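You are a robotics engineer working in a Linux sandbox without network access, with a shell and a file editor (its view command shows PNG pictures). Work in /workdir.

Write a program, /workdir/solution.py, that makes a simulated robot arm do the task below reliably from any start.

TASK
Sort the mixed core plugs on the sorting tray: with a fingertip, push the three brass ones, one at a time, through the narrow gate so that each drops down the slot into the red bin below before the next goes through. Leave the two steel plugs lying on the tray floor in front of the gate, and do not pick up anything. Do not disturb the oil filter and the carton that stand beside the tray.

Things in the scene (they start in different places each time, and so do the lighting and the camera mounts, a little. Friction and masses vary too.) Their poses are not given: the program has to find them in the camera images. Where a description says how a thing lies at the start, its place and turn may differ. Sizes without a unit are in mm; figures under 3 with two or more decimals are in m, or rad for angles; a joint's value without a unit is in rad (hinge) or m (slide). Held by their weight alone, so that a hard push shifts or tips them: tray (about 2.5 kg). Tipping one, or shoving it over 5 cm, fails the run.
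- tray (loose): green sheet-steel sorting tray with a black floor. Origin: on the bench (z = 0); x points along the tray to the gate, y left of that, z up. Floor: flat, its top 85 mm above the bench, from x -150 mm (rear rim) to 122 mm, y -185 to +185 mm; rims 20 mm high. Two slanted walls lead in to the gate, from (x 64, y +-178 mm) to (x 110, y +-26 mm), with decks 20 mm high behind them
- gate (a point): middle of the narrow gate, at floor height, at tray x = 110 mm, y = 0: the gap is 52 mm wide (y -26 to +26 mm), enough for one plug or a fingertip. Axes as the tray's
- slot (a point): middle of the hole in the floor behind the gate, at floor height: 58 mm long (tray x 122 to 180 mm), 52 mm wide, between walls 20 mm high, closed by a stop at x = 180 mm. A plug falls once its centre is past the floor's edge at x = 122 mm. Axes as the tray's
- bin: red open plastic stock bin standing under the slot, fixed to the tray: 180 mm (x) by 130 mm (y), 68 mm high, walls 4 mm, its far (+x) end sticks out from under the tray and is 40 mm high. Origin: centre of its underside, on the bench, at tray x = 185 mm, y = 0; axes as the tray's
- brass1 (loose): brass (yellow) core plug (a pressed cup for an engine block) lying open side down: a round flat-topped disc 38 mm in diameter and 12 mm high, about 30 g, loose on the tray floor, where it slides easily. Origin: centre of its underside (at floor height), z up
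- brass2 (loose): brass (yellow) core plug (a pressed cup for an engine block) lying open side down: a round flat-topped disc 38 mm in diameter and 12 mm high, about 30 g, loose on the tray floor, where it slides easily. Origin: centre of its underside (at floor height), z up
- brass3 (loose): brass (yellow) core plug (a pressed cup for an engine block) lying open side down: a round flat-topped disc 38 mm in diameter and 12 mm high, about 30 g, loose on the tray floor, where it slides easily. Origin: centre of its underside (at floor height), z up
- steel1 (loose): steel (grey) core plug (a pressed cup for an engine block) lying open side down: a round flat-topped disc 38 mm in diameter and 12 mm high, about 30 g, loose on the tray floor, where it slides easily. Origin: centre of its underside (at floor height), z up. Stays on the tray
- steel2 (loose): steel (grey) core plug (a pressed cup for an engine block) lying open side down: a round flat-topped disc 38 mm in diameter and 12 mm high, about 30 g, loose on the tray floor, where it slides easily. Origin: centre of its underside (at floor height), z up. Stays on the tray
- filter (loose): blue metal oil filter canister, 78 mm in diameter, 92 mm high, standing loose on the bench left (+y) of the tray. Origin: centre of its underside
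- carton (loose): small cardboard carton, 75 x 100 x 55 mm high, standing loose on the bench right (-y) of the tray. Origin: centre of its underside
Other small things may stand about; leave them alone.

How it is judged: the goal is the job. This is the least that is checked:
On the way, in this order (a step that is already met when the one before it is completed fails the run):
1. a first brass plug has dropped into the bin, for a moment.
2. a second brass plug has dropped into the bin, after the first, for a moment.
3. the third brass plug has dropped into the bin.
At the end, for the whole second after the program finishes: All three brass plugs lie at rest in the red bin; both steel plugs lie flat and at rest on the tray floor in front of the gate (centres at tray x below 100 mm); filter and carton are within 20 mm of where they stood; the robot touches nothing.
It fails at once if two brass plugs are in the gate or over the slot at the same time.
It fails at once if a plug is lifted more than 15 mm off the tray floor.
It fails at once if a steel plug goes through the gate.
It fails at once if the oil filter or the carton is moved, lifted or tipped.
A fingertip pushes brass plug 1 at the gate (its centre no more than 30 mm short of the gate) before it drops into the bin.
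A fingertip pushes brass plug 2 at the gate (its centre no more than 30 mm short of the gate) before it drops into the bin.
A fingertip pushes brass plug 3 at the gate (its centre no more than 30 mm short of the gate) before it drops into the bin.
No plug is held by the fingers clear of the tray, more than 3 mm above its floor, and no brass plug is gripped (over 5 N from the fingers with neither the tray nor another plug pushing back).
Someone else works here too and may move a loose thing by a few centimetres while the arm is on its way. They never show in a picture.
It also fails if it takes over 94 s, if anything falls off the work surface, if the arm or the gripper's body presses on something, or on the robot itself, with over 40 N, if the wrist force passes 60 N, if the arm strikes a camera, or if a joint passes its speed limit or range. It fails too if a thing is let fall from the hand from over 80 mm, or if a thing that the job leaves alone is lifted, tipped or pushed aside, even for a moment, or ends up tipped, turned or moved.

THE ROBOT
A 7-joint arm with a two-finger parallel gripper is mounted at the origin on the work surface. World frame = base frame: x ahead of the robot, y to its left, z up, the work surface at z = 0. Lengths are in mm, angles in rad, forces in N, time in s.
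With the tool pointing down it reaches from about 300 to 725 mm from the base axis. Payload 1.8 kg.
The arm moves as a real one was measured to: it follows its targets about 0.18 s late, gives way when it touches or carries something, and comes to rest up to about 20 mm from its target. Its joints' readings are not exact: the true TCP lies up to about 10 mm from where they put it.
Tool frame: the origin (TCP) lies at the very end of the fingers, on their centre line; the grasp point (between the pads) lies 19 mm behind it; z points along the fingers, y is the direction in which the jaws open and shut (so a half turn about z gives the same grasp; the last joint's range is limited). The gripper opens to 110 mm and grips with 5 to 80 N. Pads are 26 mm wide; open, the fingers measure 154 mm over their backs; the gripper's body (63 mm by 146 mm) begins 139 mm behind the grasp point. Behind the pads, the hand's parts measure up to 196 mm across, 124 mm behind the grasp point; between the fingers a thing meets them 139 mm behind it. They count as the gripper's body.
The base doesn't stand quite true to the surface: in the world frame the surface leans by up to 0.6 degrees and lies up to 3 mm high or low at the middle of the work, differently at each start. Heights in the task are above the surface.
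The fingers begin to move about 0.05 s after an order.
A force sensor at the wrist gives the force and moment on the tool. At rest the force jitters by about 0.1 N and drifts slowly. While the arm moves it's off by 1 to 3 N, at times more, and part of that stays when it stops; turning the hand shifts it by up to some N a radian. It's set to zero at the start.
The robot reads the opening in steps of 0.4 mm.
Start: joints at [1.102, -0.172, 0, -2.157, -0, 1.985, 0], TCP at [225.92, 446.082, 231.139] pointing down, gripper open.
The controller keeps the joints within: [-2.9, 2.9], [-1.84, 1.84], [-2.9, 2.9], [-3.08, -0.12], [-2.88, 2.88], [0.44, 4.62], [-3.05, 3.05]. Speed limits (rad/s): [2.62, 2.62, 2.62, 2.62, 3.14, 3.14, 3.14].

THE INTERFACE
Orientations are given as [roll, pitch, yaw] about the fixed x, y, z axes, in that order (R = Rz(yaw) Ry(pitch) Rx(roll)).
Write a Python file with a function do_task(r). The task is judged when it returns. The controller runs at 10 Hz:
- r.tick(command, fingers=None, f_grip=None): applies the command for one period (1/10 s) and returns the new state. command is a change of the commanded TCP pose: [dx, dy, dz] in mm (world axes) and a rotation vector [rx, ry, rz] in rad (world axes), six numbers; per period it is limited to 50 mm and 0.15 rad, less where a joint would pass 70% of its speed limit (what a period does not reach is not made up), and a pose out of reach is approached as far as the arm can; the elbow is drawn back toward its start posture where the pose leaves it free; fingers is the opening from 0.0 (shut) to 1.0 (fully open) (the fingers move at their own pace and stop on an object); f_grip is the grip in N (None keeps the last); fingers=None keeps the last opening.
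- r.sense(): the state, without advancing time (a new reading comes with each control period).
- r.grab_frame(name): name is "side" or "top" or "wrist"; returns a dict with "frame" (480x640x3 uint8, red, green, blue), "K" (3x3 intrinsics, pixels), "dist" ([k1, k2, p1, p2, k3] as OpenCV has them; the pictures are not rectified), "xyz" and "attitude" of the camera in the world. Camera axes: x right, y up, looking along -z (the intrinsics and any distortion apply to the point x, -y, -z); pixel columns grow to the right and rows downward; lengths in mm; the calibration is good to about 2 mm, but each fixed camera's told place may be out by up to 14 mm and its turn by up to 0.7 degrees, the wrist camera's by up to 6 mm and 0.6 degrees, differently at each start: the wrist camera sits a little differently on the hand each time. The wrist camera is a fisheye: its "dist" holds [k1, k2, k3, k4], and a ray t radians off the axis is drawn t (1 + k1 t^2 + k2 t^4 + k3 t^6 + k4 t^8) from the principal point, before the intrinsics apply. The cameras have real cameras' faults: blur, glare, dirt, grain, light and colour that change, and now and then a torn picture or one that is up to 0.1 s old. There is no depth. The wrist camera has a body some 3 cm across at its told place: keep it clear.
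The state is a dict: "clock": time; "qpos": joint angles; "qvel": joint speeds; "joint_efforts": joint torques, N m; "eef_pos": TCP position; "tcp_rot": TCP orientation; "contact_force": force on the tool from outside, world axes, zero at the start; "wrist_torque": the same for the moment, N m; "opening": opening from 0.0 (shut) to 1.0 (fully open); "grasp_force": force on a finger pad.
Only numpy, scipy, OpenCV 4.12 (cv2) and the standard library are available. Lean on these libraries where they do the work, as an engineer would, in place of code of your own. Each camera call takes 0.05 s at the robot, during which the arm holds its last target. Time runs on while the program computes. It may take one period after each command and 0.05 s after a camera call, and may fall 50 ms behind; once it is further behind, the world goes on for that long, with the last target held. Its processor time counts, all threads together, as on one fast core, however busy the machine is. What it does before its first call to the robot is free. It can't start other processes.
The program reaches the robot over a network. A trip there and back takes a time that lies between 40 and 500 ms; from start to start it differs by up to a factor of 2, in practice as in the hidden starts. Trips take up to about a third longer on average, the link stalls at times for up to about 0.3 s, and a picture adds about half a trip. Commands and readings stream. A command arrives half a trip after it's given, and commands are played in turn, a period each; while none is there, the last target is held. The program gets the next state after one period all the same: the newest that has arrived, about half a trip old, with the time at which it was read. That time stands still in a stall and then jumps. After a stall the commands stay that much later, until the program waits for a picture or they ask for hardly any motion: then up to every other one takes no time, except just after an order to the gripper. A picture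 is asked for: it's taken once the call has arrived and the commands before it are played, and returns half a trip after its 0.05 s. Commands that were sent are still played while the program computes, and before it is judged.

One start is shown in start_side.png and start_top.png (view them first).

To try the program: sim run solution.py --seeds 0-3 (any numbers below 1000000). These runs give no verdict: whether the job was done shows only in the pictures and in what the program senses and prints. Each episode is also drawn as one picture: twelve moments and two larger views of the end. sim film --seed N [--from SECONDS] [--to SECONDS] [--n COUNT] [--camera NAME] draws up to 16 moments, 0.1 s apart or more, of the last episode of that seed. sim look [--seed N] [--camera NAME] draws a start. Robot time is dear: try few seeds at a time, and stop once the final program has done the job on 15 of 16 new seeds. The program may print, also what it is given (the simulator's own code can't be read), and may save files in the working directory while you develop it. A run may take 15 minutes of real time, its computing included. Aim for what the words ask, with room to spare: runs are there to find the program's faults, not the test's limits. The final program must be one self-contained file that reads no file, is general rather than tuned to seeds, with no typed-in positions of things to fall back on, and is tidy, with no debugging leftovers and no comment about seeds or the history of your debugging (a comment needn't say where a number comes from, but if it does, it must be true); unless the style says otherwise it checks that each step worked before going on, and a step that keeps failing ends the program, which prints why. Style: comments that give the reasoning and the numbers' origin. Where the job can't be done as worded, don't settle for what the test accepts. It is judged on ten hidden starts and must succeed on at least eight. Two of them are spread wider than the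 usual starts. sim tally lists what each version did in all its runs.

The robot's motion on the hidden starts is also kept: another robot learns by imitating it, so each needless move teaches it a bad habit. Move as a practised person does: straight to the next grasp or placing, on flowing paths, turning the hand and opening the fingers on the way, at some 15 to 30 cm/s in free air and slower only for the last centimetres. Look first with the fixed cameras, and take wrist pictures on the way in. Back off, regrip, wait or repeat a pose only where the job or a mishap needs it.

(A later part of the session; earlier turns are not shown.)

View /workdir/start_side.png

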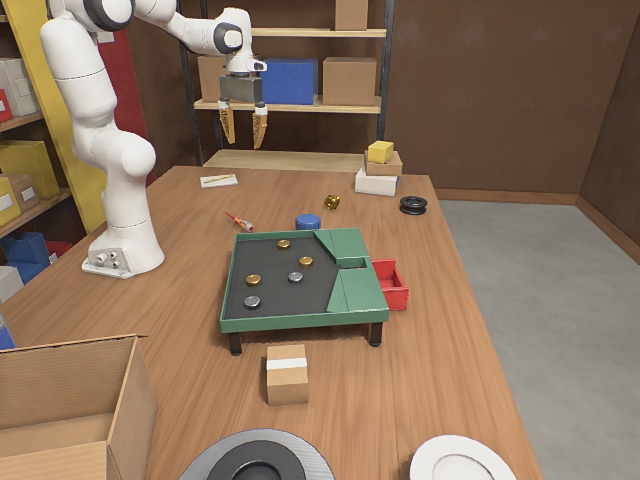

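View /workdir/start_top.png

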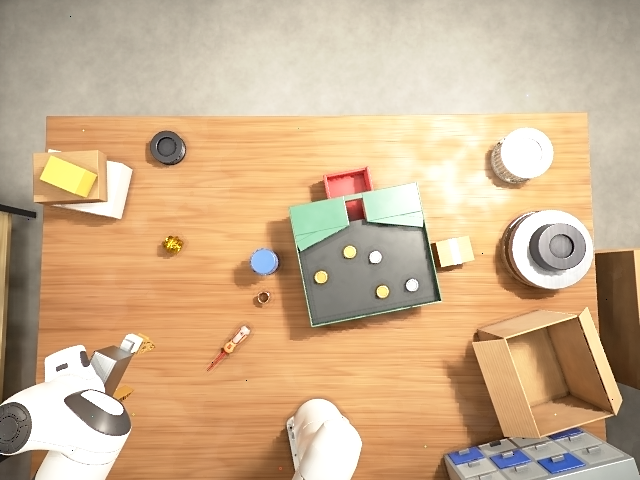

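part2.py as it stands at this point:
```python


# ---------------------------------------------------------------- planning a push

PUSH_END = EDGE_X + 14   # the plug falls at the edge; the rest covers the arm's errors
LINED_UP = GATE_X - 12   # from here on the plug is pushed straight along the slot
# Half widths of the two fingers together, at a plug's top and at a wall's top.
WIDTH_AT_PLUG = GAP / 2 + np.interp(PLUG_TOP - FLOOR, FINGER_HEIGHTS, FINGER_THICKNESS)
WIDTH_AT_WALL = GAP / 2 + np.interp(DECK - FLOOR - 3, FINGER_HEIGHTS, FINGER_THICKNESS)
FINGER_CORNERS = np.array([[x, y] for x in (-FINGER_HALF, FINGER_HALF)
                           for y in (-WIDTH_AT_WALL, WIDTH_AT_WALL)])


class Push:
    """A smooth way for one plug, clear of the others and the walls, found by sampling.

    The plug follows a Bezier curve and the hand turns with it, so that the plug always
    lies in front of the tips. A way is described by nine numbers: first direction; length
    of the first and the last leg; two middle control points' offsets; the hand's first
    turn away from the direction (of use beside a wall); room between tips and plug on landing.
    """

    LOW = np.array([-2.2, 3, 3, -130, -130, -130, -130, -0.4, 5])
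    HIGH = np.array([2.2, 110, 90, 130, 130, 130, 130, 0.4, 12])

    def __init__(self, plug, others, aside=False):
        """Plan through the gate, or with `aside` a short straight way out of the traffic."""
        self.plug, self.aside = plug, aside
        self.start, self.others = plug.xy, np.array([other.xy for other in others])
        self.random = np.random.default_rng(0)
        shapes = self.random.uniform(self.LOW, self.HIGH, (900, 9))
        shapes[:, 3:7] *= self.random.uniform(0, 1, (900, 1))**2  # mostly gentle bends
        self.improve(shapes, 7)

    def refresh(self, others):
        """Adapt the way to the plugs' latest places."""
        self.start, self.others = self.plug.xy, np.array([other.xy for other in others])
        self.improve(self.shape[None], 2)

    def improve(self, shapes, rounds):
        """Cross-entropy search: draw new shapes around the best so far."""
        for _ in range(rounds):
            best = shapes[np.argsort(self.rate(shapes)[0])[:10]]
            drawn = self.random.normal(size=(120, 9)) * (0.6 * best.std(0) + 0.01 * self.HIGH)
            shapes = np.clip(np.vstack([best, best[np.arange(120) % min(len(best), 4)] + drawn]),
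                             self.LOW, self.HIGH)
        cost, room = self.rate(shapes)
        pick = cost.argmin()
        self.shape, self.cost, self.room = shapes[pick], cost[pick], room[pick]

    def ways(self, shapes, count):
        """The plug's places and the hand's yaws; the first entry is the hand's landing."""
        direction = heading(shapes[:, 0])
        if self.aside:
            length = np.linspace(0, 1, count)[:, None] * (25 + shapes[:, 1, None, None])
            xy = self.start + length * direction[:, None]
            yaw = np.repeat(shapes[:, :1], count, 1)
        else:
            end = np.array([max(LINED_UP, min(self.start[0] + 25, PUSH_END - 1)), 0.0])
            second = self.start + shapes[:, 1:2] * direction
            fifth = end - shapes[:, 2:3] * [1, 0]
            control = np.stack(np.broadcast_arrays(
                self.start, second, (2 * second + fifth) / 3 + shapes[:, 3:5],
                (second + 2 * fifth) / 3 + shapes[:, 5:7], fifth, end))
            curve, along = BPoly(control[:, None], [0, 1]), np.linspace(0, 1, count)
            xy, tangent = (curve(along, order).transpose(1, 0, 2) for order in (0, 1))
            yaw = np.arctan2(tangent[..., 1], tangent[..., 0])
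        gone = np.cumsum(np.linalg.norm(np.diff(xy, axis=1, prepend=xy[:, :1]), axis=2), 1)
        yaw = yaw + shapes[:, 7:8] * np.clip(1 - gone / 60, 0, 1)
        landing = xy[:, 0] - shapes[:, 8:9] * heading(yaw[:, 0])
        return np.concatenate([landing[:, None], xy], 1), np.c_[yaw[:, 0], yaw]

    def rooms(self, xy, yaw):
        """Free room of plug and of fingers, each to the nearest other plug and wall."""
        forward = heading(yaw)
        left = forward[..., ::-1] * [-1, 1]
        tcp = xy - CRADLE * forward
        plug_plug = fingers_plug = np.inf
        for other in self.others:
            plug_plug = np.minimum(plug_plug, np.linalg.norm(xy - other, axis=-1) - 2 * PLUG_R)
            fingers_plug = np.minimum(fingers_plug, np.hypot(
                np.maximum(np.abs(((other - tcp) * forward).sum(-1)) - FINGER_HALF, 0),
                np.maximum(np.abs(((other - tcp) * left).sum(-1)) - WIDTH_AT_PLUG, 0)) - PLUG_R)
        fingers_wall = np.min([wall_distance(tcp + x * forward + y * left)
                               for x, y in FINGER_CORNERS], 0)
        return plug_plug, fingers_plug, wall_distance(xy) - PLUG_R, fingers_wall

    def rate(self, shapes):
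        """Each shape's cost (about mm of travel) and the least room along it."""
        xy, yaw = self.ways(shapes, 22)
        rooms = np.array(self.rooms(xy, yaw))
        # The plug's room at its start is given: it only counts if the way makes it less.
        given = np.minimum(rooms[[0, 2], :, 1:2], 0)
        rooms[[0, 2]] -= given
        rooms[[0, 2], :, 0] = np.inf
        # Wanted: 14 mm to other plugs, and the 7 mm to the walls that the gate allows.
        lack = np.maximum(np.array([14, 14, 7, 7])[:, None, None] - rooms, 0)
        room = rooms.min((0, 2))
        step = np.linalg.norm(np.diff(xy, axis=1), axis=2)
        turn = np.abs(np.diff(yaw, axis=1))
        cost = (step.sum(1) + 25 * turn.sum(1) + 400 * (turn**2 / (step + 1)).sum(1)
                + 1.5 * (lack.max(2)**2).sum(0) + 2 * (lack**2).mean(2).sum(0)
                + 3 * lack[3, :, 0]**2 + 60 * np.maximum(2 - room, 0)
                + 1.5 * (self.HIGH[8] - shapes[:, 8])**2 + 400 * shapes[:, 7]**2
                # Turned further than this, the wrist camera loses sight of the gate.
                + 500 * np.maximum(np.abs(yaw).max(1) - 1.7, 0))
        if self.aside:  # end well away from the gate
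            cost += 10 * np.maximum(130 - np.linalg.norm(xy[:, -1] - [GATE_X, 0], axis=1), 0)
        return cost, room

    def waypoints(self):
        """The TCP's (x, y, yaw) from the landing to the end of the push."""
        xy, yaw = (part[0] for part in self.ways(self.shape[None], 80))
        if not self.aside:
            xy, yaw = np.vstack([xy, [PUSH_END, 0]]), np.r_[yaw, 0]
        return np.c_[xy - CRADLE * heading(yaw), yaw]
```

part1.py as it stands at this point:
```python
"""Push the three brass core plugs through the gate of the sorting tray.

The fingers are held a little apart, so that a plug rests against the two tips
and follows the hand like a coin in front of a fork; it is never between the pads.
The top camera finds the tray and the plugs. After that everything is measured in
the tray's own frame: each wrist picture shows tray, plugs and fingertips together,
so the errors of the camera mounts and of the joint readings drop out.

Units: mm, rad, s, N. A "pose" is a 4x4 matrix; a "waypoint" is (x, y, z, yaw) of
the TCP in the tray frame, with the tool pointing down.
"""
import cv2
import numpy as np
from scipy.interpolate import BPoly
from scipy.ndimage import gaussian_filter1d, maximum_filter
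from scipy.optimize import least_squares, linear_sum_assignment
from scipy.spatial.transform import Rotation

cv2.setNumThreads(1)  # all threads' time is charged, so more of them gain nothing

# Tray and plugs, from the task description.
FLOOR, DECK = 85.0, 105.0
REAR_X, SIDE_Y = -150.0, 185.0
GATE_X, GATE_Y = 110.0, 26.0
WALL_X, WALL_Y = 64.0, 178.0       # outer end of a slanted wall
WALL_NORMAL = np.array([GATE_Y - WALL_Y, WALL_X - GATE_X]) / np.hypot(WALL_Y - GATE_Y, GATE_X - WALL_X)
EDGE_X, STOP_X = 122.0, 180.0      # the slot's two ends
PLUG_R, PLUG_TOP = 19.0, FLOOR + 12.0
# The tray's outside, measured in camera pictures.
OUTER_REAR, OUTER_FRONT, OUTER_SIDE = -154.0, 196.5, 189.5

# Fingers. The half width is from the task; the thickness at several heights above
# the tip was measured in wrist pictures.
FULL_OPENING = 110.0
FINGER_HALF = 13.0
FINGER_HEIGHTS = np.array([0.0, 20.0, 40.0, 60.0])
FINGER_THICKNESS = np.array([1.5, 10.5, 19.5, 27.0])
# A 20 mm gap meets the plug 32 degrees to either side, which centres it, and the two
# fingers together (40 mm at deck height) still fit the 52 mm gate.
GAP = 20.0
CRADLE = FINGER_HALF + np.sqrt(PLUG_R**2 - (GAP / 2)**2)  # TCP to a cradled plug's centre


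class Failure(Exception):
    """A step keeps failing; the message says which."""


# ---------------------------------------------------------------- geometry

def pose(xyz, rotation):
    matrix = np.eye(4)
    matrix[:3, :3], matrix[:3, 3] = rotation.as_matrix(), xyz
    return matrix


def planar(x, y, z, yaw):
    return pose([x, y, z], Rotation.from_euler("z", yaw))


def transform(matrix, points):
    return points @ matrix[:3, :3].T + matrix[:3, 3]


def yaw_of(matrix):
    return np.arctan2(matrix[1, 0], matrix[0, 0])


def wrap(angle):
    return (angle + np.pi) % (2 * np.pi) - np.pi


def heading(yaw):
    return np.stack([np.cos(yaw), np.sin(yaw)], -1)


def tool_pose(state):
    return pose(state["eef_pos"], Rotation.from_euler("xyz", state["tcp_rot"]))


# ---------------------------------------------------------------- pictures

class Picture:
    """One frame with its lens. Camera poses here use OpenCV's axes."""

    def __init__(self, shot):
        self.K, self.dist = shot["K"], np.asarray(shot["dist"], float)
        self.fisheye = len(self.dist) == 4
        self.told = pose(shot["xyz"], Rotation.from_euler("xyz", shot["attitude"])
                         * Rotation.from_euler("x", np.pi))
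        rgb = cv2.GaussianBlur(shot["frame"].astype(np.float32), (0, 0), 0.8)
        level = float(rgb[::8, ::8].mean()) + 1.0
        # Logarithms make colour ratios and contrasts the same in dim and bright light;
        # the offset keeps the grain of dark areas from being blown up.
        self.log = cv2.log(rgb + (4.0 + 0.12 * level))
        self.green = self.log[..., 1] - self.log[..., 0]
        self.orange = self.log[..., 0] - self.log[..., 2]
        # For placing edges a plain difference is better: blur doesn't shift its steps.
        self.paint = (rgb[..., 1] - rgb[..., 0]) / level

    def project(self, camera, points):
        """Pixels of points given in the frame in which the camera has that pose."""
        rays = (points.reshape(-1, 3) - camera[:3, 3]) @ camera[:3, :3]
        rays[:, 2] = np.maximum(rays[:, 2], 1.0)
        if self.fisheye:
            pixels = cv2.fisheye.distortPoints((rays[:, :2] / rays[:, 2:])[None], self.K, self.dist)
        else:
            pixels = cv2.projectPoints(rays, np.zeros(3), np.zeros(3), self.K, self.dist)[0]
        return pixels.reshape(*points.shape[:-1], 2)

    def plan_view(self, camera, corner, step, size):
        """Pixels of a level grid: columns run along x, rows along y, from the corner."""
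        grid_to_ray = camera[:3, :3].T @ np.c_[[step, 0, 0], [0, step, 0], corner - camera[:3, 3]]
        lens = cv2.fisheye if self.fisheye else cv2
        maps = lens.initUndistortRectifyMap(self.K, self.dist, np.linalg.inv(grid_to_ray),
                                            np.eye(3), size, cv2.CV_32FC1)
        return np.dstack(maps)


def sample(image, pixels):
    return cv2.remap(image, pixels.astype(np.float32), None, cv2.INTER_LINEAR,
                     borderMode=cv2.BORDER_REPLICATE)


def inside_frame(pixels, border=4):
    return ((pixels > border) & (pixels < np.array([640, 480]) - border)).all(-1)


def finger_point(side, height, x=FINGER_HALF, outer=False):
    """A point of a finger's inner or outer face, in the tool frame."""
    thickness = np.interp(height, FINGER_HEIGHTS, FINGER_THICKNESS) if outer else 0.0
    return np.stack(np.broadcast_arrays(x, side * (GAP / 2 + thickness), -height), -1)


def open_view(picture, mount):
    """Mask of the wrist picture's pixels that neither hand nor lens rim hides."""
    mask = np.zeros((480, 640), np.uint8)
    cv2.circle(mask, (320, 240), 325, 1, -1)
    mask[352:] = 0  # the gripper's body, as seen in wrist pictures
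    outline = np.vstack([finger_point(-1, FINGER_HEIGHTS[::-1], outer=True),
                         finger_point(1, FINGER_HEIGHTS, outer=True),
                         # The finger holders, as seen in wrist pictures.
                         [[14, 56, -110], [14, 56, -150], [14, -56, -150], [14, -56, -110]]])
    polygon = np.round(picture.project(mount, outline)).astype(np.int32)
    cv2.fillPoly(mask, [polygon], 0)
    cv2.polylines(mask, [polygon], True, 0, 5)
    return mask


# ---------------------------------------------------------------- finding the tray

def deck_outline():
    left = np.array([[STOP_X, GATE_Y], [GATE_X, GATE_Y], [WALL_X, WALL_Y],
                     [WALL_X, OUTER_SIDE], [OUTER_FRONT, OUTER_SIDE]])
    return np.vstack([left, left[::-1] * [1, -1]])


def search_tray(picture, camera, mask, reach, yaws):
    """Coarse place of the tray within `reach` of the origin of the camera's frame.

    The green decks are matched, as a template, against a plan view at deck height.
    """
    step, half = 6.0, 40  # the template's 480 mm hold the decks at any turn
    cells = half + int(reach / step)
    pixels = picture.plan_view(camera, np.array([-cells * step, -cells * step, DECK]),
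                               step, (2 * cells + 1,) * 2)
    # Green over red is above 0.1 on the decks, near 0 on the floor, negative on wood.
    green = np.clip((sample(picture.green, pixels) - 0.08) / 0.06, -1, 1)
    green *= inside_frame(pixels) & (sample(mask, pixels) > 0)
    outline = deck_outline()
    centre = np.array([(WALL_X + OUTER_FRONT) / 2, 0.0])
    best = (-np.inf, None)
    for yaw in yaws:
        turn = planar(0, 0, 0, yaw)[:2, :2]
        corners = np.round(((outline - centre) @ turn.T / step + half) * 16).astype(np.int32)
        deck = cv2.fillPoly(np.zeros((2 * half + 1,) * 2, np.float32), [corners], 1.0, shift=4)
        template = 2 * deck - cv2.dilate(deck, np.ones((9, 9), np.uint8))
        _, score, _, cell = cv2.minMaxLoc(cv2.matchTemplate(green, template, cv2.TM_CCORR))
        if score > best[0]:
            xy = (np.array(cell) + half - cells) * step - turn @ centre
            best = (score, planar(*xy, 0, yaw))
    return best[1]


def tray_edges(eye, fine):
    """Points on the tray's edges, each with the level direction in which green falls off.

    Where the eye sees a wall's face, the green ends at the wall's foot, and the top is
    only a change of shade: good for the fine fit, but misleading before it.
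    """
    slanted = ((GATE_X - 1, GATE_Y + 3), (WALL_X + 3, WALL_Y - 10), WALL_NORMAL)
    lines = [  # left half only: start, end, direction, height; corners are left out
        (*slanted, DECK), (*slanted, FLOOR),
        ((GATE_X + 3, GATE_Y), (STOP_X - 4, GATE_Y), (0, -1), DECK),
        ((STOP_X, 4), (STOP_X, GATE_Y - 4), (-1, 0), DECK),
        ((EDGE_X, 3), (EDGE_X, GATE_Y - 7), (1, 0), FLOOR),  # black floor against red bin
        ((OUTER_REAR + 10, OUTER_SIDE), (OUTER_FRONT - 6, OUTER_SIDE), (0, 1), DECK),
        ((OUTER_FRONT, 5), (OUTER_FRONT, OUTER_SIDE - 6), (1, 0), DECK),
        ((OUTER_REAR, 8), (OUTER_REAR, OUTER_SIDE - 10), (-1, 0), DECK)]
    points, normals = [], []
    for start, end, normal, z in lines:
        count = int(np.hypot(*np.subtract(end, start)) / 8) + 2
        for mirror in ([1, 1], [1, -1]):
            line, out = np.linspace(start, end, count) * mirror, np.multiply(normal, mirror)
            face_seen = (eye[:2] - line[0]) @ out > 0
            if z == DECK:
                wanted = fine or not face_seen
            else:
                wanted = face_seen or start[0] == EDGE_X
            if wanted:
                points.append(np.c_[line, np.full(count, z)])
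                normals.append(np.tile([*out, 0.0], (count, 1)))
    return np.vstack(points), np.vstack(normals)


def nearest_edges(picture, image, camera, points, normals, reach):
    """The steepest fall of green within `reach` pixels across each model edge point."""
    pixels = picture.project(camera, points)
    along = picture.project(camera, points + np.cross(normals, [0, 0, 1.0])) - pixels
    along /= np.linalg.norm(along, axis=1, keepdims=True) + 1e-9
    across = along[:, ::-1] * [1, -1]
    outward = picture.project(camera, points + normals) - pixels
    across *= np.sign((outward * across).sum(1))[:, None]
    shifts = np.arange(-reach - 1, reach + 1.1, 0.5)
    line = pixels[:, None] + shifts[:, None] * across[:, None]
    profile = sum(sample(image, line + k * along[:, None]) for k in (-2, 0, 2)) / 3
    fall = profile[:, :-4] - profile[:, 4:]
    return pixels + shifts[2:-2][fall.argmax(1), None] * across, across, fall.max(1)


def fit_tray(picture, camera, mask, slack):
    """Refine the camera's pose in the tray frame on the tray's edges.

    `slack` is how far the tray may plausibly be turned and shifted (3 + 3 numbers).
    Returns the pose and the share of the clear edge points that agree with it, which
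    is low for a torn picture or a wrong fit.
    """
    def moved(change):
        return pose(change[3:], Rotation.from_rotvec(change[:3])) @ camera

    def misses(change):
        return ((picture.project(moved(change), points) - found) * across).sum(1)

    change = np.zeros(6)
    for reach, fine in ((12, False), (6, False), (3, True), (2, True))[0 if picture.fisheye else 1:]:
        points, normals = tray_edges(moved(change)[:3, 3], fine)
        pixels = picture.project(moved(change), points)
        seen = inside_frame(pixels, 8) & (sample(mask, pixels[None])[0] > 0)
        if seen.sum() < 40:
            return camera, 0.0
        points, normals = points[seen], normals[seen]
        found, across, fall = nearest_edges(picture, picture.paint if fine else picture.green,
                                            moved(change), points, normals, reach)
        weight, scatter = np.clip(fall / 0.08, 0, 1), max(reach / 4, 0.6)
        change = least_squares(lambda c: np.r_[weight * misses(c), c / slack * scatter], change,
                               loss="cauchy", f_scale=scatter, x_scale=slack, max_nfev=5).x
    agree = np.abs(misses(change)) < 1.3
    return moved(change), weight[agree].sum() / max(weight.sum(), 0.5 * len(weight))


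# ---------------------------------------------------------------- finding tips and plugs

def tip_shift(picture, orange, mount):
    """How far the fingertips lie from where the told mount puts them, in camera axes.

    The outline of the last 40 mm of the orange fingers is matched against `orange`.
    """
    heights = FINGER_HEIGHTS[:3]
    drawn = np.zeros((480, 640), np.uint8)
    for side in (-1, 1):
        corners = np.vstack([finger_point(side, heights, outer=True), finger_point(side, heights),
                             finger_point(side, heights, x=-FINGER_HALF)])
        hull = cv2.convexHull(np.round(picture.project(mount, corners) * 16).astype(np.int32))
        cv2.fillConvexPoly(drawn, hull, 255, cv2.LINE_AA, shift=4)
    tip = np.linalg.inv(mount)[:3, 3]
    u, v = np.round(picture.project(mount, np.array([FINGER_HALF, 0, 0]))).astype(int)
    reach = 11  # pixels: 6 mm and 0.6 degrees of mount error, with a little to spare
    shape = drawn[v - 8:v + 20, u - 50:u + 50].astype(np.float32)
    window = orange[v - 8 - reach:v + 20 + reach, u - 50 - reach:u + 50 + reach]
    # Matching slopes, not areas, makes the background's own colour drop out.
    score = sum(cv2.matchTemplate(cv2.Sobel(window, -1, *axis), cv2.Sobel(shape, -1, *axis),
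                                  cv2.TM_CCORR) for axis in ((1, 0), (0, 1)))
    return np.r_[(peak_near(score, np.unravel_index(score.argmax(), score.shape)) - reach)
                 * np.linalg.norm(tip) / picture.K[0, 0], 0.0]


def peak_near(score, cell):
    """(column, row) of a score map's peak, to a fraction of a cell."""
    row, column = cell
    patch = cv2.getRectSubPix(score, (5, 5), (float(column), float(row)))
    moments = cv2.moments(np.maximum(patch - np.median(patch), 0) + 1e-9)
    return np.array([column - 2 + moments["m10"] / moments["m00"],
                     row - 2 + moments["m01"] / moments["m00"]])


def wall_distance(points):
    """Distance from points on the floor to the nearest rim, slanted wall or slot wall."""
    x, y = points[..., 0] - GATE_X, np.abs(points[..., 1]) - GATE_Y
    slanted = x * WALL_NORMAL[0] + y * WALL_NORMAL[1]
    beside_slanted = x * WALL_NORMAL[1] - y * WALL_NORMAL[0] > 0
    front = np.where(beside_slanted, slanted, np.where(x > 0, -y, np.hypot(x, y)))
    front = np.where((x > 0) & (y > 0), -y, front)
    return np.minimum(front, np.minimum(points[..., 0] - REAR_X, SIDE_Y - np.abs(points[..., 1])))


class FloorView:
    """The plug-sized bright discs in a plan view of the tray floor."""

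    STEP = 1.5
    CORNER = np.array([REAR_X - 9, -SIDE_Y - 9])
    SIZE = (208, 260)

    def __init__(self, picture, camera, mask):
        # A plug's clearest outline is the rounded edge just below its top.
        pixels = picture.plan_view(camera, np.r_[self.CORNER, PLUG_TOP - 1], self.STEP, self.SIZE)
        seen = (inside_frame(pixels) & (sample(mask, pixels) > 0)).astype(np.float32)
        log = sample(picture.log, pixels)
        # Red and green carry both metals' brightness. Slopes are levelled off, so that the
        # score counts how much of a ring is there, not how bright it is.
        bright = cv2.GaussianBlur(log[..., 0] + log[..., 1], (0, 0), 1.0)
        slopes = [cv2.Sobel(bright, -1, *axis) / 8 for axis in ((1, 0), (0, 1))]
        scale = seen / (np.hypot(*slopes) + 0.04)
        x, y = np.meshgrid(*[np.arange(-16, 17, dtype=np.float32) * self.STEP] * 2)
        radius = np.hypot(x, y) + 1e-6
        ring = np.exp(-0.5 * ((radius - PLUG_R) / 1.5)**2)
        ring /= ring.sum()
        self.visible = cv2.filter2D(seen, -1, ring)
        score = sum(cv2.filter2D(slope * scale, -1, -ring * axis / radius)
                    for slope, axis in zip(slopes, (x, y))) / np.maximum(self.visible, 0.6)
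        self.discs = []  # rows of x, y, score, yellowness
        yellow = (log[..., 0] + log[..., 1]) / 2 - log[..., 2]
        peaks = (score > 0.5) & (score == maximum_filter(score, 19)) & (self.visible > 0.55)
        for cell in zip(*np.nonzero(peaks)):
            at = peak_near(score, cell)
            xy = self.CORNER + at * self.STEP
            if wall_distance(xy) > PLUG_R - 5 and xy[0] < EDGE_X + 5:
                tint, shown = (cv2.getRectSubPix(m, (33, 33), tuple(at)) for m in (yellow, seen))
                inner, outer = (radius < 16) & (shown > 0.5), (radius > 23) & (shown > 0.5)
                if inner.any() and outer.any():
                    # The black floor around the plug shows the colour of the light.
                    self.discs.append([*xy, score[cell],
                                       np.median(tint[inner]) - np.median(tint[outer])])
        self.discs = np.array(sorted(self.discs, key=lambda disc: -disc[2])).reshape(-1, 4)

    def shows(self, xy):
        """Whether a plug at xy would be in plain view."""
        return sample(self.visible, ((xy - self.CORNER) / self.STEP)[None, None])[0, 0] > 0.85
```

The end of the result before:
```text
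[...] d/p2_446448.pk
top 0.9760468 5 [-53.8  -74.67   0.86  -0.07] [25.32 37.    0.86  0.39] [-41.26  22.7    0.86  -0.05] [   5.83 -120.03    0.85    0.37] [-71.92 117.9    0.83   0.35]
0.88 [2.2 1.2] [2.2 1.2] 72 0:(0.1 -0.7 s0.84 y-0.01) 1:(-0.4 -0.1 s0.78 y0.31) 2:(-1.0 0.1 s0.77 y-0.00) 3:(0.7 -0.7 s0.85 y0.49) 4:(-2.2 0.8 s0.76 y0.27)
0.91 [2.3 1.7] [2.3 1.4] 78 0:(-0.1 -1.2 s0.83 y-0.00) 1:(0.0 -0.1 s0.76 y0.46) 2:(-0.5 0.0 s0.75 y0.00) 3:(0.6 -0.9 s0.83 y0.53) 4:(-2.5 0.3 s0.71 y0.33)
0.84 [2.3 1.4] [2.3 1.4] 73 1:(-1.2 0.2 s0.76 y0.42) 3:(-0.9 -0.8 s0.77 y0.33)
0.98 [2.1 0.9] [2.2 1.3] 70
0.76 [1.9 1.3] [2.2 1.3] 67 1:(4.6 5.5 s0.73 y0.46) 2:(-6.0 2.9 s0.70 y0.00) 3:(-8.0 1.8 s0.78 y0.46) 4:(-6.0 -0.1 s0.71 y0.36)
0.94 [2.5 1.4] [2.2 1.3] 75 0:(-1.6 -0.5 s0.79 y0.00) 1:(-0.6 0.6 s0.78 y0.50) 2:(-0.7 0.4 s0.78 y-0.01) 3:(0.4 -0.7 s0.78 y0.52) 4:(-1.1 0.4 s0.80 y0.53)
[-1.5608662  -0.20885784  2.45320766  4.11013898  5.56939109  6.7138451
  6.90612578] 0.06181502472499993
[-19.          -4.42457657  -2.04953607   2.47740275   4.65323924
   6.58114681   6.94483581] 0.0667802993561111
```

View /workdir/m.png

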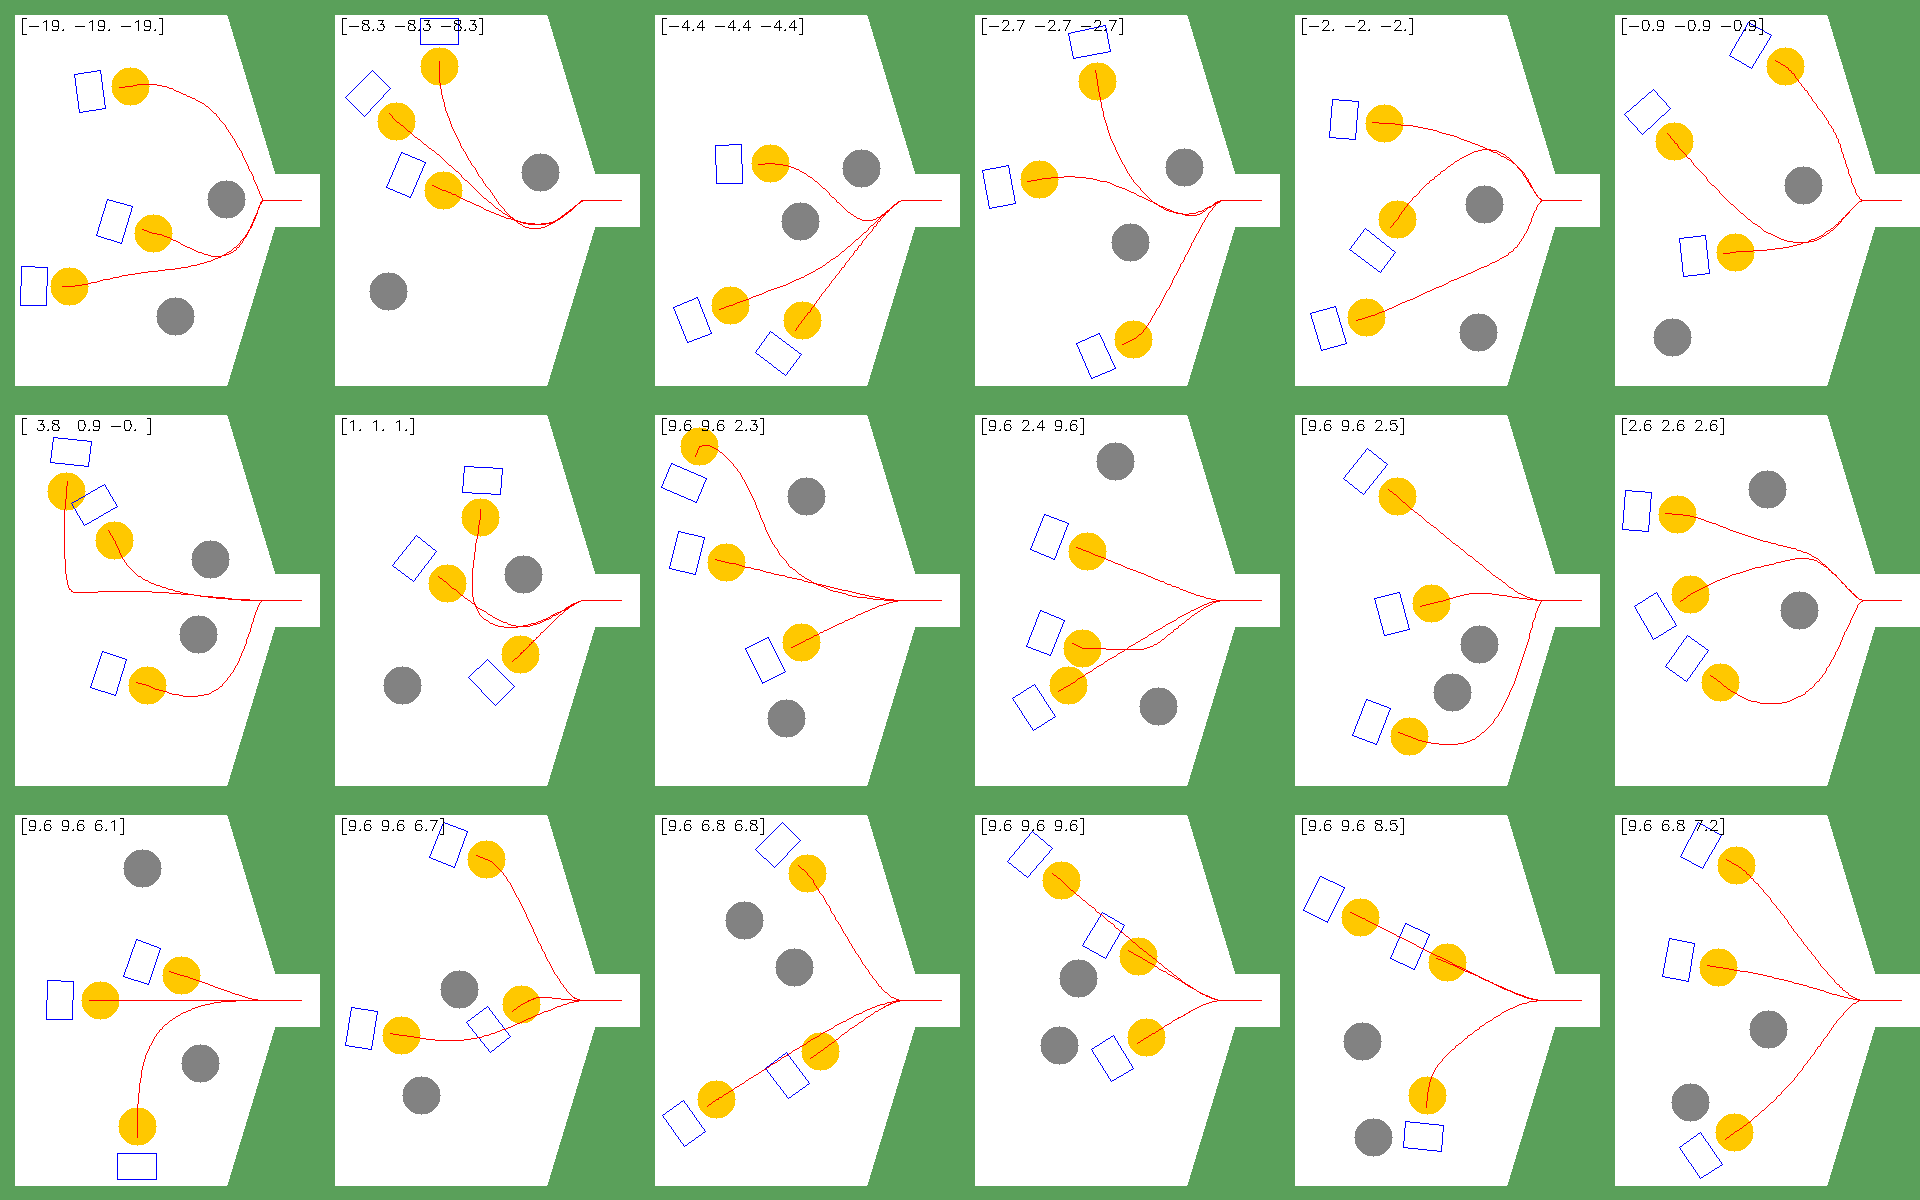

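```bash
cd /workdir; python3 - <<'E'
s=open('part2.py').read()
s=s.replace("[-2.2, 3, 3,","[-2.2, 5, 8,").replace("400 * (turn**2 / (step + 1))","900 * (turn**2 / (step + 1))").replace("LINED_UP = GATE_X - 12","LINED_UP = GATE_X - 10")
s=s.replace('''FINGER_CORNERS = np.array([[x, y] for x in (-FINGER_HALF, FINGER_HALF)
                           for y in (-WIDTH_AT_WALL, WIDTH_AT_WALL)])''','''FINGER_CORNERS = np.array([[x, y] for x in (-FINGER_HALF, FINGER_HALF)
                           for y in (-WIDTH_AT_WALL, WIDTH_AT_WALL)])''')
open('part2.py','w').write(s)
s=open('part1.py').read()
s=s.replace('import cv2\n','from collections import deque\nfrom dataclasses import dataclass\n\nimport cv2\n',1)
open('part1.py','w').write(s)
E
cat > part3.py <<'E'


# ---------------------------------------------------------------- moving

PERIOD = 0.1
HOVER_Z = FLOOR + 3     # tips while pushing: off the floor, well below a plug's top
LOOK_Z = DECK + 12      # tips above a landing place: clear of rims and plugs
TRAVEL_Z = DECK + 22    # the arm was seen to dip up to 9 mm when it sets off backward


def ease(u):
    u = np.clip(u, 0, 1)
    return u * u * (3 - 2 * u)


def flight(start, end):
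    """Waypoints, one a period: up out of the tray if need be, across, and down to `end`."""
    # An eased move peaks at 1.5 times its mean speed: here at 330 mm/s or 1.3 rad/s.
    across = max(np.linalg.norm(end[:2] - start[:2]) / 220, abs(end[3] - start[3]) / 0.87, 0.5)
    low = start[2] < DECK + 5
    delay = 0.3 if low else 0.0  # the tips leave the walls before the hand turns
    t = np.linspace(0, delay + across, int(np.ceil((delay + across) / PERIOD)) + 1)[1:]
    u = (t - delay) / across
    path = start + ease(u)[:, None] * (end - start)
    if low:
        top = max(TRAVEL_Z, end[2])
        path[:, 2] = start[2] + (top - start[2]) * ease(t / 0.5) + (end[2] - top) * ease(2 * u - 1)
    else:
        path[:, 2] = start[2] + (end[2] - start[2]) * ease(u**1.5)  # stay high until near
    return path


def timed_push(way):
    """Waypoints, one a period, along a push's (x, y, yaw)."""
    step = np.abs(np.diff(way, axis=0))
    # 120 mm/s keeps the plug against the tips; half that threads it through the gate.
    plug_x = way[1:, 0] + CRADLE * np.cos(way[1:, 2])
    speed = np.interp(plug_x, [GATE_X - 60, GATE_X - 15], [120, 65])
    t = np.r_[0, np.cumsum(np.maximum(np.hypot(*step[:, :2].T) / speed, step[:, 2] / 0.8))]
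    # Smoothing in time gives a gentle start, corners and stop.
    ticks = np.arange(-2 * PERIOD, t[-1] + 3 * PERIOD, PERIOD)
    path = gaussian_filter1d(np.column_stack([np.interp(ticks, t, part) for part in way.T]),
                             1.0, axis=0, mode="nearest")[1:]
    return np.insert(path, 2, HOVER_Z, axis=1)


class Arm:
    """Makes the arm's reading follow goals (x, y, z, yaw) in the world frame.

    Friction leaves the arm 3 to 9 mm off its command, so a trim is learnt as it goes.
    """

    LAG = 0.32  # command to reading, the network included, fitted to logged moves

    def __init__(self, robot):
        self.robot, self.state = robot, robot.sense()
        self.command = self.goal = self.reading()
        self.trim, self.error = np.zeros(4), np.zeros(4)
        self.time = self.state["clock"]
        self.sent = deque([np.r_[self.time, self.goal, self.trim]], maxlen=30)

    def reading(self):
        return np.r_[self.state["eef_pos"], yaw_of(tool_pose(self.state))]

    def step(self, goal):
        change = goal + self.trim - self.command
        change[3] = wrap(change[3])
        change /= max(1.0, np.linalg.norm(change[:3]) / 48, abs(change[3]) / 0.148)
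        before = self.state["clock"]
        self.state = self.robot.tick([*change[:3], 0.0, 0.0, change[3]], GAP / FULL_OPENING)
        self.command, self.goal = self.command + change, goal
        self.time = max(self.time + PERIOD, self.state["clock"])
        if self.time - self.sent[-1][0] > 1.2 * PERIOD:  # the last goal was held meanwhile
            self.sent.append(np.r_[self.time - PERIOD, self.sent[-1][1:]])
        self.sent.append(np.r_[self.time, goal, self.command - goal])
        if self.state["clock"] > before:
            self.learn_trim()

    def learn_trim(self):
        """Compare the reading with the past goal it answers to.

        The lag varies with the link, so the best fitting one is taken: being late along
        the path then doesn't count as an error, being beside it does.
        """
        sent, lags = np.array(self.sent), np.arange(0.2, 0.8, 0.01)
        past = np.column_stack([np.interp(self.state["clock"] - lags, sent[:, 0], column)
                                for column in sent.T[1:]])
        errors = past[:, :4] - self.reading()
        errors[:, 3] = wrap(errors[:, 3])
        best = np.argmin(((errors / [3, 3, 3, 0.03])**2).sum(1) + ((lags - self.LAG) / 0.04)**2)
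        self.error = errors[best]
        limit = np.array([20, 20, 15, 0.08])
        self.trim = np.clip(self.trim + 0.45 * (past[best, 4:] + self.error - self.trim),
                            -limit, limit)


# ---------------------------------------------------------------- what is where

@dataclass(eq=False)
class Plug:
    xy: np.ndarray
    brass: bool
    pushed: bool = False  # pushed over the edge, but not yet seen to be gone
    tries: int = 0


@dataclass
class Sight:
    """What one wrist picture showed."""
    told: np.ndarray      # the camera in the world, by the joint readings
    camera: np.ndarray    # the camera in the tray frame
    floor: FloorView


class Scene:
    """The tray's pose in the frame of the joint readings, and the plugs on the tray."""

    SURE = 0.66  # ring scores: plugs mostly gave over 0.7, corners and glare under 0.6

    def __init__(self, robot):
        self.robot = robot
        # With the arm at rest, a wrist picture's told pose gives the camera's told mount.
        wrist = Picture(robot.grab_frame("wrist"))
        self.told_mount = np.linalg.inv(tool_pose(robot.sense())) @ wrist.told
        self.mount = self.told_mount
        self.orange, self.tips_aside, self.tips_deeper = 0.0, np.zeros(3), 0.0
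        self.sight = None
        for name in ("top", "top", "side", "top", "side"):
            if self.survey(Picture(robot.grab_frame(name))):
                return
        raise Failure("the fixed cameras don't show a tray with three brass and two steel plugs")

    def survey(self, picture):
        """Find the tray and all five plugs in a fixed camera's picture."""
        mask = np.ones((480, 640), np.uint8)
        ahead = planar(600, 0, 0, 0)  # the search covers the arm's reach in front of it
        tray = ahead @ search_tray(picture, np.linalg.inv(ahead) @ picture.told, mask, 480,
                                   np.arange(-1.19, 1.2, 0.07))
        # The tray stands level on the bench; only its place and turn are open.
        camera, agreement = fit_tray(picture, np.linalg.inv(tray) @ picture.told, mask,
                                     np.array([0.002, 0.002, 0.1, 20, 20, 0.5]))
        discs = FloorView(picture, camera, mask).discs[:5]
        if agreement < 0.55 or len(discs) < 5 or discs[4, 2] < 0.56:
            return False
        discs = discs[np.argsort(-discs[:, 3])]
        if discs[2, 3] - discs[3, 3] < 0.06:  # brass is about 0.3 yellower than steel
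            return False
        self.tray = picture.told @ np.linalg.inv(camera)
        self.plugs = [Plug(disc[:2], brass=rank < 3) for rank, disc in enumerate(discs)]
        return True

    def to_world(self, waypoint):
        return np.r_[transform(self.tray, waypoint[:3]), waypoint[3] + yaw_of(self.tray)]

    def to_tray(self, goal):
        return np.r_[transform(np.linalg.inv(self.tray), goal[:3]), wrap(goal[3] - yaw_of(self.tray))]

    def interpret(self, shot):
        """Fit the tray in a wrist picture and find the discs on it; None if that fails."""
        picture = Picture(shot)
        if self.sight is None or self.sight.camera[2, 3] > 0:
            # Summed over the pictures, the fingers stay and their background fades.
            self.orange = self.orange + picture.orange
            self.tips_aside = tip_shift(picture, self.orange, self.told_mount)
            self.place_mount()
        mask = open_view(picture, self.mount)
        expected = np.linalg.inv(self.tray) @ picture.told @ np.linalg.inv(self.told_mount) @ self.mount
        slack = np.array([0.03, 0.03, 0.1, 20, 20, 10])
        camera, agreement = fit_tray(picture, expected, mask, slack) if self.sight else (None, 0.0)
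        if agreement < 0.72:  # good fits gave 0.74 to 1; the tray may lie elsewhere
            moved = search_tray(picture, expected, mask, 200, np.arange(-0.3, 0.31, 0.05))
            camera, agreement = max((camera, agreement),
                                    fit_tray(picture, np.linalg.inv(moved) @ expected, mask, slack),
                                    key=lambda fit: fit[1])
        return Sight(picture.told, camera, FloorView(picture, camera, mask)) if agreement > 0.55 else None

    def place_mount(self):
        tip = np.linalg.inv(self.told_mount)[:3, 3]
        shift = self.tips_aside + self.tips_deeper * tip / np.linalg.norm(tip)
        self.mount = self.told_mount @ planar(*-shift, 0)

    def tool_in(self, sight):
        """The fingertips' true pose in the tray frame when the picture was taken."""
        return sight.camera @ np.linalg.inv(self.mount)

    def tray_by(self, sight):
        return sight.told @ np.linalg.inv(self.told_mount) @ np.linalg.inv(self.tool_in(sight))

    def surprise(self, sight):
        """How far the picture puts the fingertips from where they were believed to be."""
        believed = np.linalg.inv(self.tray) @ sight.told @ np.linalg.inv(self.told_mount)
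        return np.linalg.norm(believed[:3, 3] - self.tool_in(sight)[:3, 3])

    def adopt(self, sight):
        self.sight, self.tray = sight, self.tray_by(sight)

    def touched_floor(self, z):
        """The tips met the floor when believed at height z: the one thing no picture tells."""
        self.tips_deeper += z - FLOOR
        self.place_mount()
        self.adopt(self.sight)

    def match(self, floor, expected):
        """Pair the plugs, by their expected places, with discs: {plug: place}."""
        cost = np.full((len(self.plugs), len(floor.discs)), 1e3)
        for i, plug in enumerate(self.plugs):
            for j, (x, y, score, yellow) in enumerate(floor.discs):
                distance = np.linalg.norm(expected.get(plug, plug.xy) - [x, y])
                # Glare can bleach brass, but nothing makes steel yellow.
                odd_colour = 25 * (yellow < 0.15) if plug.brass else 1e3 * (yellow > 0.25)
                if distance < (100 if score > self.SURE else 7):
                    cost[i, j] = distance + odd_colour
        return {self.plugs[i]: floor.discs[j, :2] for i, j in zip(*linear_sum_assignment(cost))
                if cost[i, j] < 1e3}

    def update_plugs(self, floor, places):
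        for plug in list(self.plugs):
            if plug in places:
                plug.xy, plug.pushed = places[plug], False
            elif plug.pushed and floor.shows(np.array([GATE_X, 0.0])):
                self.plugs.remove(plug)  # neither in the gate nor beside it: it has dropped

    def others(self, plug):
        return [other for other in self.plugs if other is not plug and not other.pushed]


# ---------------------------------------------------------------- the job

class Mishap(Exception):
    """A push can't go on as planned; the hand lifts and tries anew."""


class Sorter:
    def __init__(self, robot):
        self.robot = robot
        self.scene = Scene(robot)
        self.arm = Arm(robot)
        self.floor_known = False
        self.free_force = np.zeros(3)

    def here(self):
        """The current goal as a waypoint."""
        return self.scene.to_tray(self.arm.goal)

    def tips(self):
        """The newest reading as a waypoint."""
        return self.scene.to_tray(self.arm.reading())

    def force(self):
        return self.arm.state["contact_force"] - self.free_force

    def step(self, waypoint):
        if self.arm.time > 90:
            raise Failure("out of time")
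        self.arm.step(self.scene.to_world(waypoint))

    def look(self, meanwhile=None, cradled=None):
        """Bring the scene up to date from the wrist camera; returns the plugs seen.

        `meanwhile` is the next waypoint, sent so that the arm moves during the computing.
        A picture taken in motion may be stale or torn, so news of more than a few
        millimetres is believed only if it is there in the next picture too.
        """
        scene = self.scene
        for attempt in range(5):
            shot = self.robot.grab_frame("wrist")
            self.step(meanwhile if meanwhile is not None and attempt == 0 else self.here())
            sight = scene.interpret(shot)
            if sight is None:
                continue
            tool = scene.tool_in(sight)
            expected = {cradled: transform(tool, np.array([CRADLE, 0, 0]))[:2]} if cradled else {}
            places = scene.match(sight.floor, expected)
            news = max([scene.surprise(sight)] + [np.linalg.norm(xy - expected.get(plug, plug.xy))
                                                  for plug, xy in places.items()])
            if news < 5 or attempt > 0 or scene.sight is None:
                scene.adopt(sight)
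                scene.update_plugs(sight.floor, places)
                return places
        raise Failure("the wrist camera doesn't show the tray")

    def choose(self):
        """The easiest brass plug's push; if steel bars every way, a push that clears it."""
        scene = self.scene
        pushes = [Push(plug, scene.others(plug)) for plug in scene.plugs
                  if plug.brass and not plug.pushed]
        if not pushes:
            return None
        best = min(pushes, key=lambda push: push.cost)
        if best.room < 1.5:
            way = best.ways(best.shape[None], 40)[0][0]
            steel = min((plug for plug in scene.plugs if not plug.brass),
                        key=lambda plug: np.linalg.norm(way - plug.xy, axis=1).min())
            if np.linalg.norm(way - steel.xy, axis=1).min() < 2 * PLUG_R + 8 and steel.tries < 2:
                aside = Push(steel, scene.others(steel), aside=True)
                if aside.room > 0:
                    return aside
        return best

    @staticmethod
    def above(push):
        return np.insert(push.waypoints()[0], 2, LOOK_Z)

    def approach(self, push):
        """Fly to above the landing place and look. False if it is then no longer the place."""
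        scene = self.scene
        path = flight(self.here(), self.above(push))
        if scene.sight is None:
            # The top camera may be 25 mm out: a picture on the way in corrects that.
            near = np.argmax(np.linalg.norm(path[:, :2] - path[-1, :2], axis=1) < 75)
            for waypoint in path[:near]:
                self.step(waypoint)
            goals = [scene.to_world(waypoint) for waypoint in path[near:]]
            self.look(path[near])
            push.refresh(scene.others(push.plug))
            path = np.array([scene.to_tray(goal) for goal in goals[1:] or goals])
            path += ease(np.linspace(0, 1, len(path) + 1)[1:, None]) * (self.above(push) - path[-1])
        for waypoint in path:
            self.step(waypoint)
        planned_room = push.room
        self.look()
        if any(plug.pushed or (plug.xy[0] > LINED_UP - 15 and plug is not push.plug and plug.brass)
               for plug in scene.plugs):
            return False  # the gate isn't known to be clear
        push.refresh(scene.others(push.plug))
        return (push.room > min(planned_room - 2, 3)
                and np.linalg.norm((self.above(push) - self.here()) * [1, 1, 0, 60]) < 18)

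    def land(self, push):
        """Lower the tips behind the plug."""
        start, end = self.here(), self.above(push)
        self.free_force = self.arm.state["contact_force"].copy()
        # Until the floor has been felt, the tips' height may be 6 mm out.
        end[2] = HOVER_Z if self.floor_known else FLOOR + 6
        ticks = 6 if np.linalg.norm((end - start)[:2]) < 8 else 8
        for u in np.arange(1, ticks + 1) / ticks:
            waypoint = start + ease(2 * u) * (end - start)
            waypoint[2] = start[2] + ease(u) * (end[2] - start[2])
            if self.here()[2] > PLUG_TOP + 3 >= waypoint[2]:
                for _ in range(10):  # don't dip between the plugs while still off to a side
                    if np.linalg.norm(self.arm.error[:2]) < 4:
                        break
                    self.step(self.here())
            self.step(waypoint)
            if not self.floor_known and u >= 0.8:
                break
        if not self.floor_known:
            self.feel_floor(end)

    def feel_floor(self, waypoint):
        """Creep down at 25 mm/s until the floor pushes back."""
        trim = self.arm.trim[2]
        for z in np.arange(self.here()[2] - 2.5, FLOOR - 22, -2.5):
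            self.step(np.r_[waypoint[:2], z, waypoint[3]])
            self.arm.trim[2] = trim  # being held up by the floor is no error to trim away
            if self.force()[2] > 2.2:
                if self.tips()[2] > FLOOR + 8:
                    raise Mishap("the tips came down on something")
                self.scene.touched_floor(self.tips()[2])
                self.floor_known = True
                return
        raise Mishap("the tips found no floor")

    def push_along(self, path):
        for waypoint in path:
            self.step(waypoint)
            force = self.force()
            # A plug takes 0.1 N and the sensor errs by up to 3 N in motion.
            if np.linalg.norm(force[:2]) > 8:
                raise Mishap("the push is blocked")
            if force[2] > 5 and self.tips()[2] > FLOOR + 7:
                raise Mishap("the tips came down on something")

    def push_plug(self, push):
        scene, plug = self.scene, push.plug
        path = timed_push(push.waypoints())
        # One look shortly before the gate, if the way is long enough for errors to build up.
        left = np.linalg.norm(path[:, :2] - path[-1, :2], axis=1)
        check = np.argmax(left < 70)
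        if not push.aside and left[0] > 100:
            self.push_along(path[:check])
            seen = self.look(path[check], cradled=plug)
            tool = scene.tool_in(scene.sight)
            if plug in seen and np.linalg.norm(
                    plug.xy - transform(tool, np.array([CRADLE, 0, 0]))[:2]) > 9:
                raise Mishap("the plug has slipped off the tips")
            path = path[check + 1:]
            push.others = np.array([other.xy for other in scene.others(plug)])
            rooms = push.rooms(path[:, :2] + CRADLE * heading(path[:, 3]), path[:, 3])
            if np.min(rooms[:2]) < min(push.room, 0) - 3:
                raise Mishap("another plug has got into the way")
        self.push_along(path)
        plug.xy = path[-1, :2] + CRADLE * heading(path[-1, 3])
        plug.pushed = not push.aside

    def withdraw(self):
        """Lift the hand to where it sees the gate and the floor in front of it."""
        for waypoint in flight(self.here(), np.array([GATE_X - 80, 0, DECK + 60, 0])):
            self.step(waypoint)
        self.look()

    def run(self):
        scene, doubts = self.scene, 0
        while any(plug.brass for plug in scene.plugs):
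            push = self.choose()
            if push is None or doubts % 3 == 2:
                self.withdraw()
                doubts += 1
            elif not self.approach(push):
                doubts += 1
            else:
                push.plug.tries += 1
                if push.plug.tries > 4:
                    raise Failure("a plug won't go through the gate after four tries")
                try:
                    self.land(push)
                    self.push_plug(push)
                except Mishap as mishap:
                    print(f"{mishap}; trying again")
            if doubts > 12:
                raise Failure("the pictures keep disagreeing about where the plugs are")
        if any(plug.xy[0] > 100 for plug in scene.plugs):
            raise Failure("a steel plug lies in the gate")


def do_task(r):
    try:
        Sorter(r).run()
        print("done: three brass plugs have dropped, two steel plugs lie on the tray")
    except Failure as failure:
        print(f"stopped: {failure}")
E
cat > dbg.py <<'E'


import pickle as _pk
_task=do_task;_L=[];_P=[];_E=[]
def _hook(cls,name,fn):
    o=getattr(cls,name)
    def w(self,*a,**k):
        v=o(self,*a,**k);fn(self,v,*a,**k);return v
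    setattr(cls,name,w)
_r=lambda x,n=1:np.round(x,n).tolist()
_hook(Sorter,'step',lambda s,v,w:_L.append((s.arm.state['clock'],np.array(w),s.tips(),s.arm.error.copy(),s.arm.trim.copy(),s.force(),s.arm.state['eef_pos'])))
def _i(s,v,shot):
    _P.append((shot,None if v is None else v.camera,s.mount))
    if v is None:_E.append(f'{len(_L)} look failed');return
    t=s.tool_in(v);b=np.linalg.inv(s.tray)@v.told@np.linalg.inv(s.told_mount)
    _E.append(f'{len(_L)} look#{len(_P)-1} tip {_r(t[:3,3])} news {_r(t[:3,3]-b[:3,3])} '+' '.join(f'({d[0]:.0f},{d[1]:.0f} {d[2]:.2f} {d[3]:.1f})' for d in v.floor.discs)+' near '+str([_r(q[:2]) for q in transform(np.linalg.inv(t),np.c_[v.floor.discs[:,:2],np.full(len(v.floor.discs),t[2,3])]) if np.hypot(*q[:2])<55]))
_hook(Scene,'interpret',_i)
_hook(Scene,'survey',lambda s,v,p:_E.append(f'survey {v} '+(str([(_r(p.xy,0),p.brass) for p in s.plugs])+str(_r(s.tray[:2,3],0))+'%.2f'%yaw_of(s.tray) if v else '')))
_hook(Scene,'touched_floor',lambda s,v,z:_E.append(f'{len(_L)} touch {z-FLOOR:.1f} aside {_r(s.tips_aside)}'))
_hook(Sorter,'choose',lambda s,v:v and _E.append(f'{len(_L)} t={s.arm.time:.1f} choose {_r(v.plug.xy,0)} room {v.room:.1f} aside {v.aside} land {_r(v.waypoints()[0])}'))
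_hook(Sorter,'approach',lambda s,v,p:v or _E.append(f'{len(_L)} APPROACH REDO room {p.room:.1f}'))
_o=Sorter.push_plug
def _pp(s,p):
    a=len(_L);_o(s,p);z=np.array([l[2][2] for l in _L[a+3:]])-FLOOR;e=np.array([l[3] for l in _L[a:]]);f=np.array([l[5] for l in _L[a:]])
    _E.append(f'{a}-{len(_L)} PUSH z {z.min():.1f}..{z.max():.1f} exy {np.hypot(e[:,0],e[:,1]).max():.1f} fxy {np.hypot(f[:,0],f[:,1]).max():.1f} fz {f[:,2].max():.1f}')
Sorter.push_plug=_pp
def do_task(r):
    try:_task(r)
    finally:
        k=int(r.grab_frame('top')['xyz'][0]*1000);print('key',k);print('\n'.join(_E))
        _pk.dump((_L,_P),open(f'/workdir/d/r_{k}.pk','wb'))
E
cat > mk.sh <<'E'
cat part1.py part2.py part3.py > solution.py; cat solution.py dbg.py > dev.py
E
cat > lg.py <<'E'
import pickle,sys,numpy as np
np.set_printoptions(precision=1,suppress=True,linewidth=200,formatter={'float':lambda x:'%6.1f'%x})
L,P=pickle.load(open(f'd/r_{sys.argv[1]}.pk','rb'));k=np.array([1,1,1,57.3])
for i in range(int(sys.argv[2]),min(len(L),int(sys.argv[3]))):
    t,w,p,e,tr,f,_=L[i];print(i,'%.2f'%t,w*k,p*k,e*k,tr*k,f)
E
sh mk.sh; sim run dev.py --seeds 0
```

```text
seed 0: ran (25.87 s, 0.15 s of it while the program computed)
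  peaks (forces smoothed over 0.04 s; joint_speed as a share of its limit): {'wrist_N': 7.45, 'joint_speed': 0.47}
  printed:
    done: three brass plugs have dropped, two steel plugs lie on the tray
    key 427555
    survey True [([-60.0, -77.0], True), ([28.0, -109.0], True), ([23.0, 127.0], True), ([33.0, 25.0], False), ([-16.0, -24.0], False)][524.0, -75.0]-0.40
    0 t=0.3 choose [28.0, -109.0] room 7.2 aside False land [12.7, -147.3, 1.2]
    27 look#0 tip [-93.7, -44.0, 147.9] news [-5.6, 7.8, -6.4] (22,128 0.84 0.3) (30,26 0.80 -0.1) (29,-113 0.80 0.4) (-13,-28 0.69 -0.1) (-124,157 0.52 0.0) near []
    34 look#1 tip [-4.5, -133.3, 126.6] news [1.1, -3.8, 5.0] (21,128 0.82 0.2) (-63,-79 0.80 0.1) (30,24 0.79 -0.1) (25,-110 0.74 0.2) (-19,-25 0.74 -0.1) near [[31.6, 20.3]]
    35 look#2 tip [12.3, -151.8, 121.1] news [1.8, -4.0, 5.4] (21,129 0.80 0.2) (30,25 0.77 -0.0) (26,-111 0.76 0.2) (-62,-79 0.75 0.1) (-18,-25 0.69 -0.0) (44,-153 0.50 0.0) near [[43.3, -1.3], [10.1, 30.6]]
    49 touch -0.7 aside [1.8, 3.3, 0.0]
    61 look#3 tip [43.1, -74.7, 86.0] news [1.7, -2.2, -1.2] (55,-50 0.80 0.2) (-18,-26 0.75 -0.0) (30,24 0.74 -0.0) (21,128 0.68 -0.0) near [[27.6, -1.6]]
    49-80 PUSH z 0.3..3.8 exy 8.3 fxy 2.8 fz 7.8
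    80 t=9.1 choose [-62.0, -79.0] room 8.9 aside False land [-102.5, -78.0, -0.0]
    95 look#4 tip [-78.6, -63.2, 126.8] news [-0.0, 3.6, 1.8] (-62,-79 0.80 0.3) (22,129 0.78 0.1) (31,25 0.74 -0.1) (-18,-24 0.70 -0.0) near [[16.8, 14.8]]
    123 look#5 tip [26.7, -58.6, 87.3] news [0.8, -2.6, 1.0] (47,-40 0.83 0.2) (30,25 0.71 -0.0) (22,128 0.58 -0.0) near [[27.4, -1.2]]
    103-139 PUSH z 0.9..6.5 exy 3.8 fxy 3.0 fz 6.4
    139 t=15.4 choose [22.0, 128.0] room 5.2 aside False land [-10.0, 153.3, -0.7]
    152 look#6 tip [0.3, 145.9, 123.0] news [5.0, 1.0, 1.1] (-18,-25 0.82 -0.1) (31,24 0.78 -0.1) (23,127 0.70 0.1) near [[29.3, 4.2]]
    153 look#7 tip [-18.3, 153.0, 117.1] news [3.7, 1.6, -1.4] (-18,-24 0.79 -0.1) (23,128 0.75 0.1) (31,25 0.75 -0.1) (58,99 0.50 0.0) near [[48.3, -4.0]]
    184 look#8 tip [69.7, 71.9, 87.0] news [-0.5, -1.8, 0.9] (-17,-24 0.71 -0.0) (80,47 0.63 0.2) (31,24 0.55 -0.0) near [[27.2, 0.1]]
    169-209 PUSH z 0.7..9.2 exy 9.0 fxy 1.4 fz 1.1
    218 look#9 tip [77.9, 2.4, 168.2] news [-0.6, 1.0, 1.9]  near []
seed 0 drawn, picture: /workdir/pics/film_11_0.png
1 run
```

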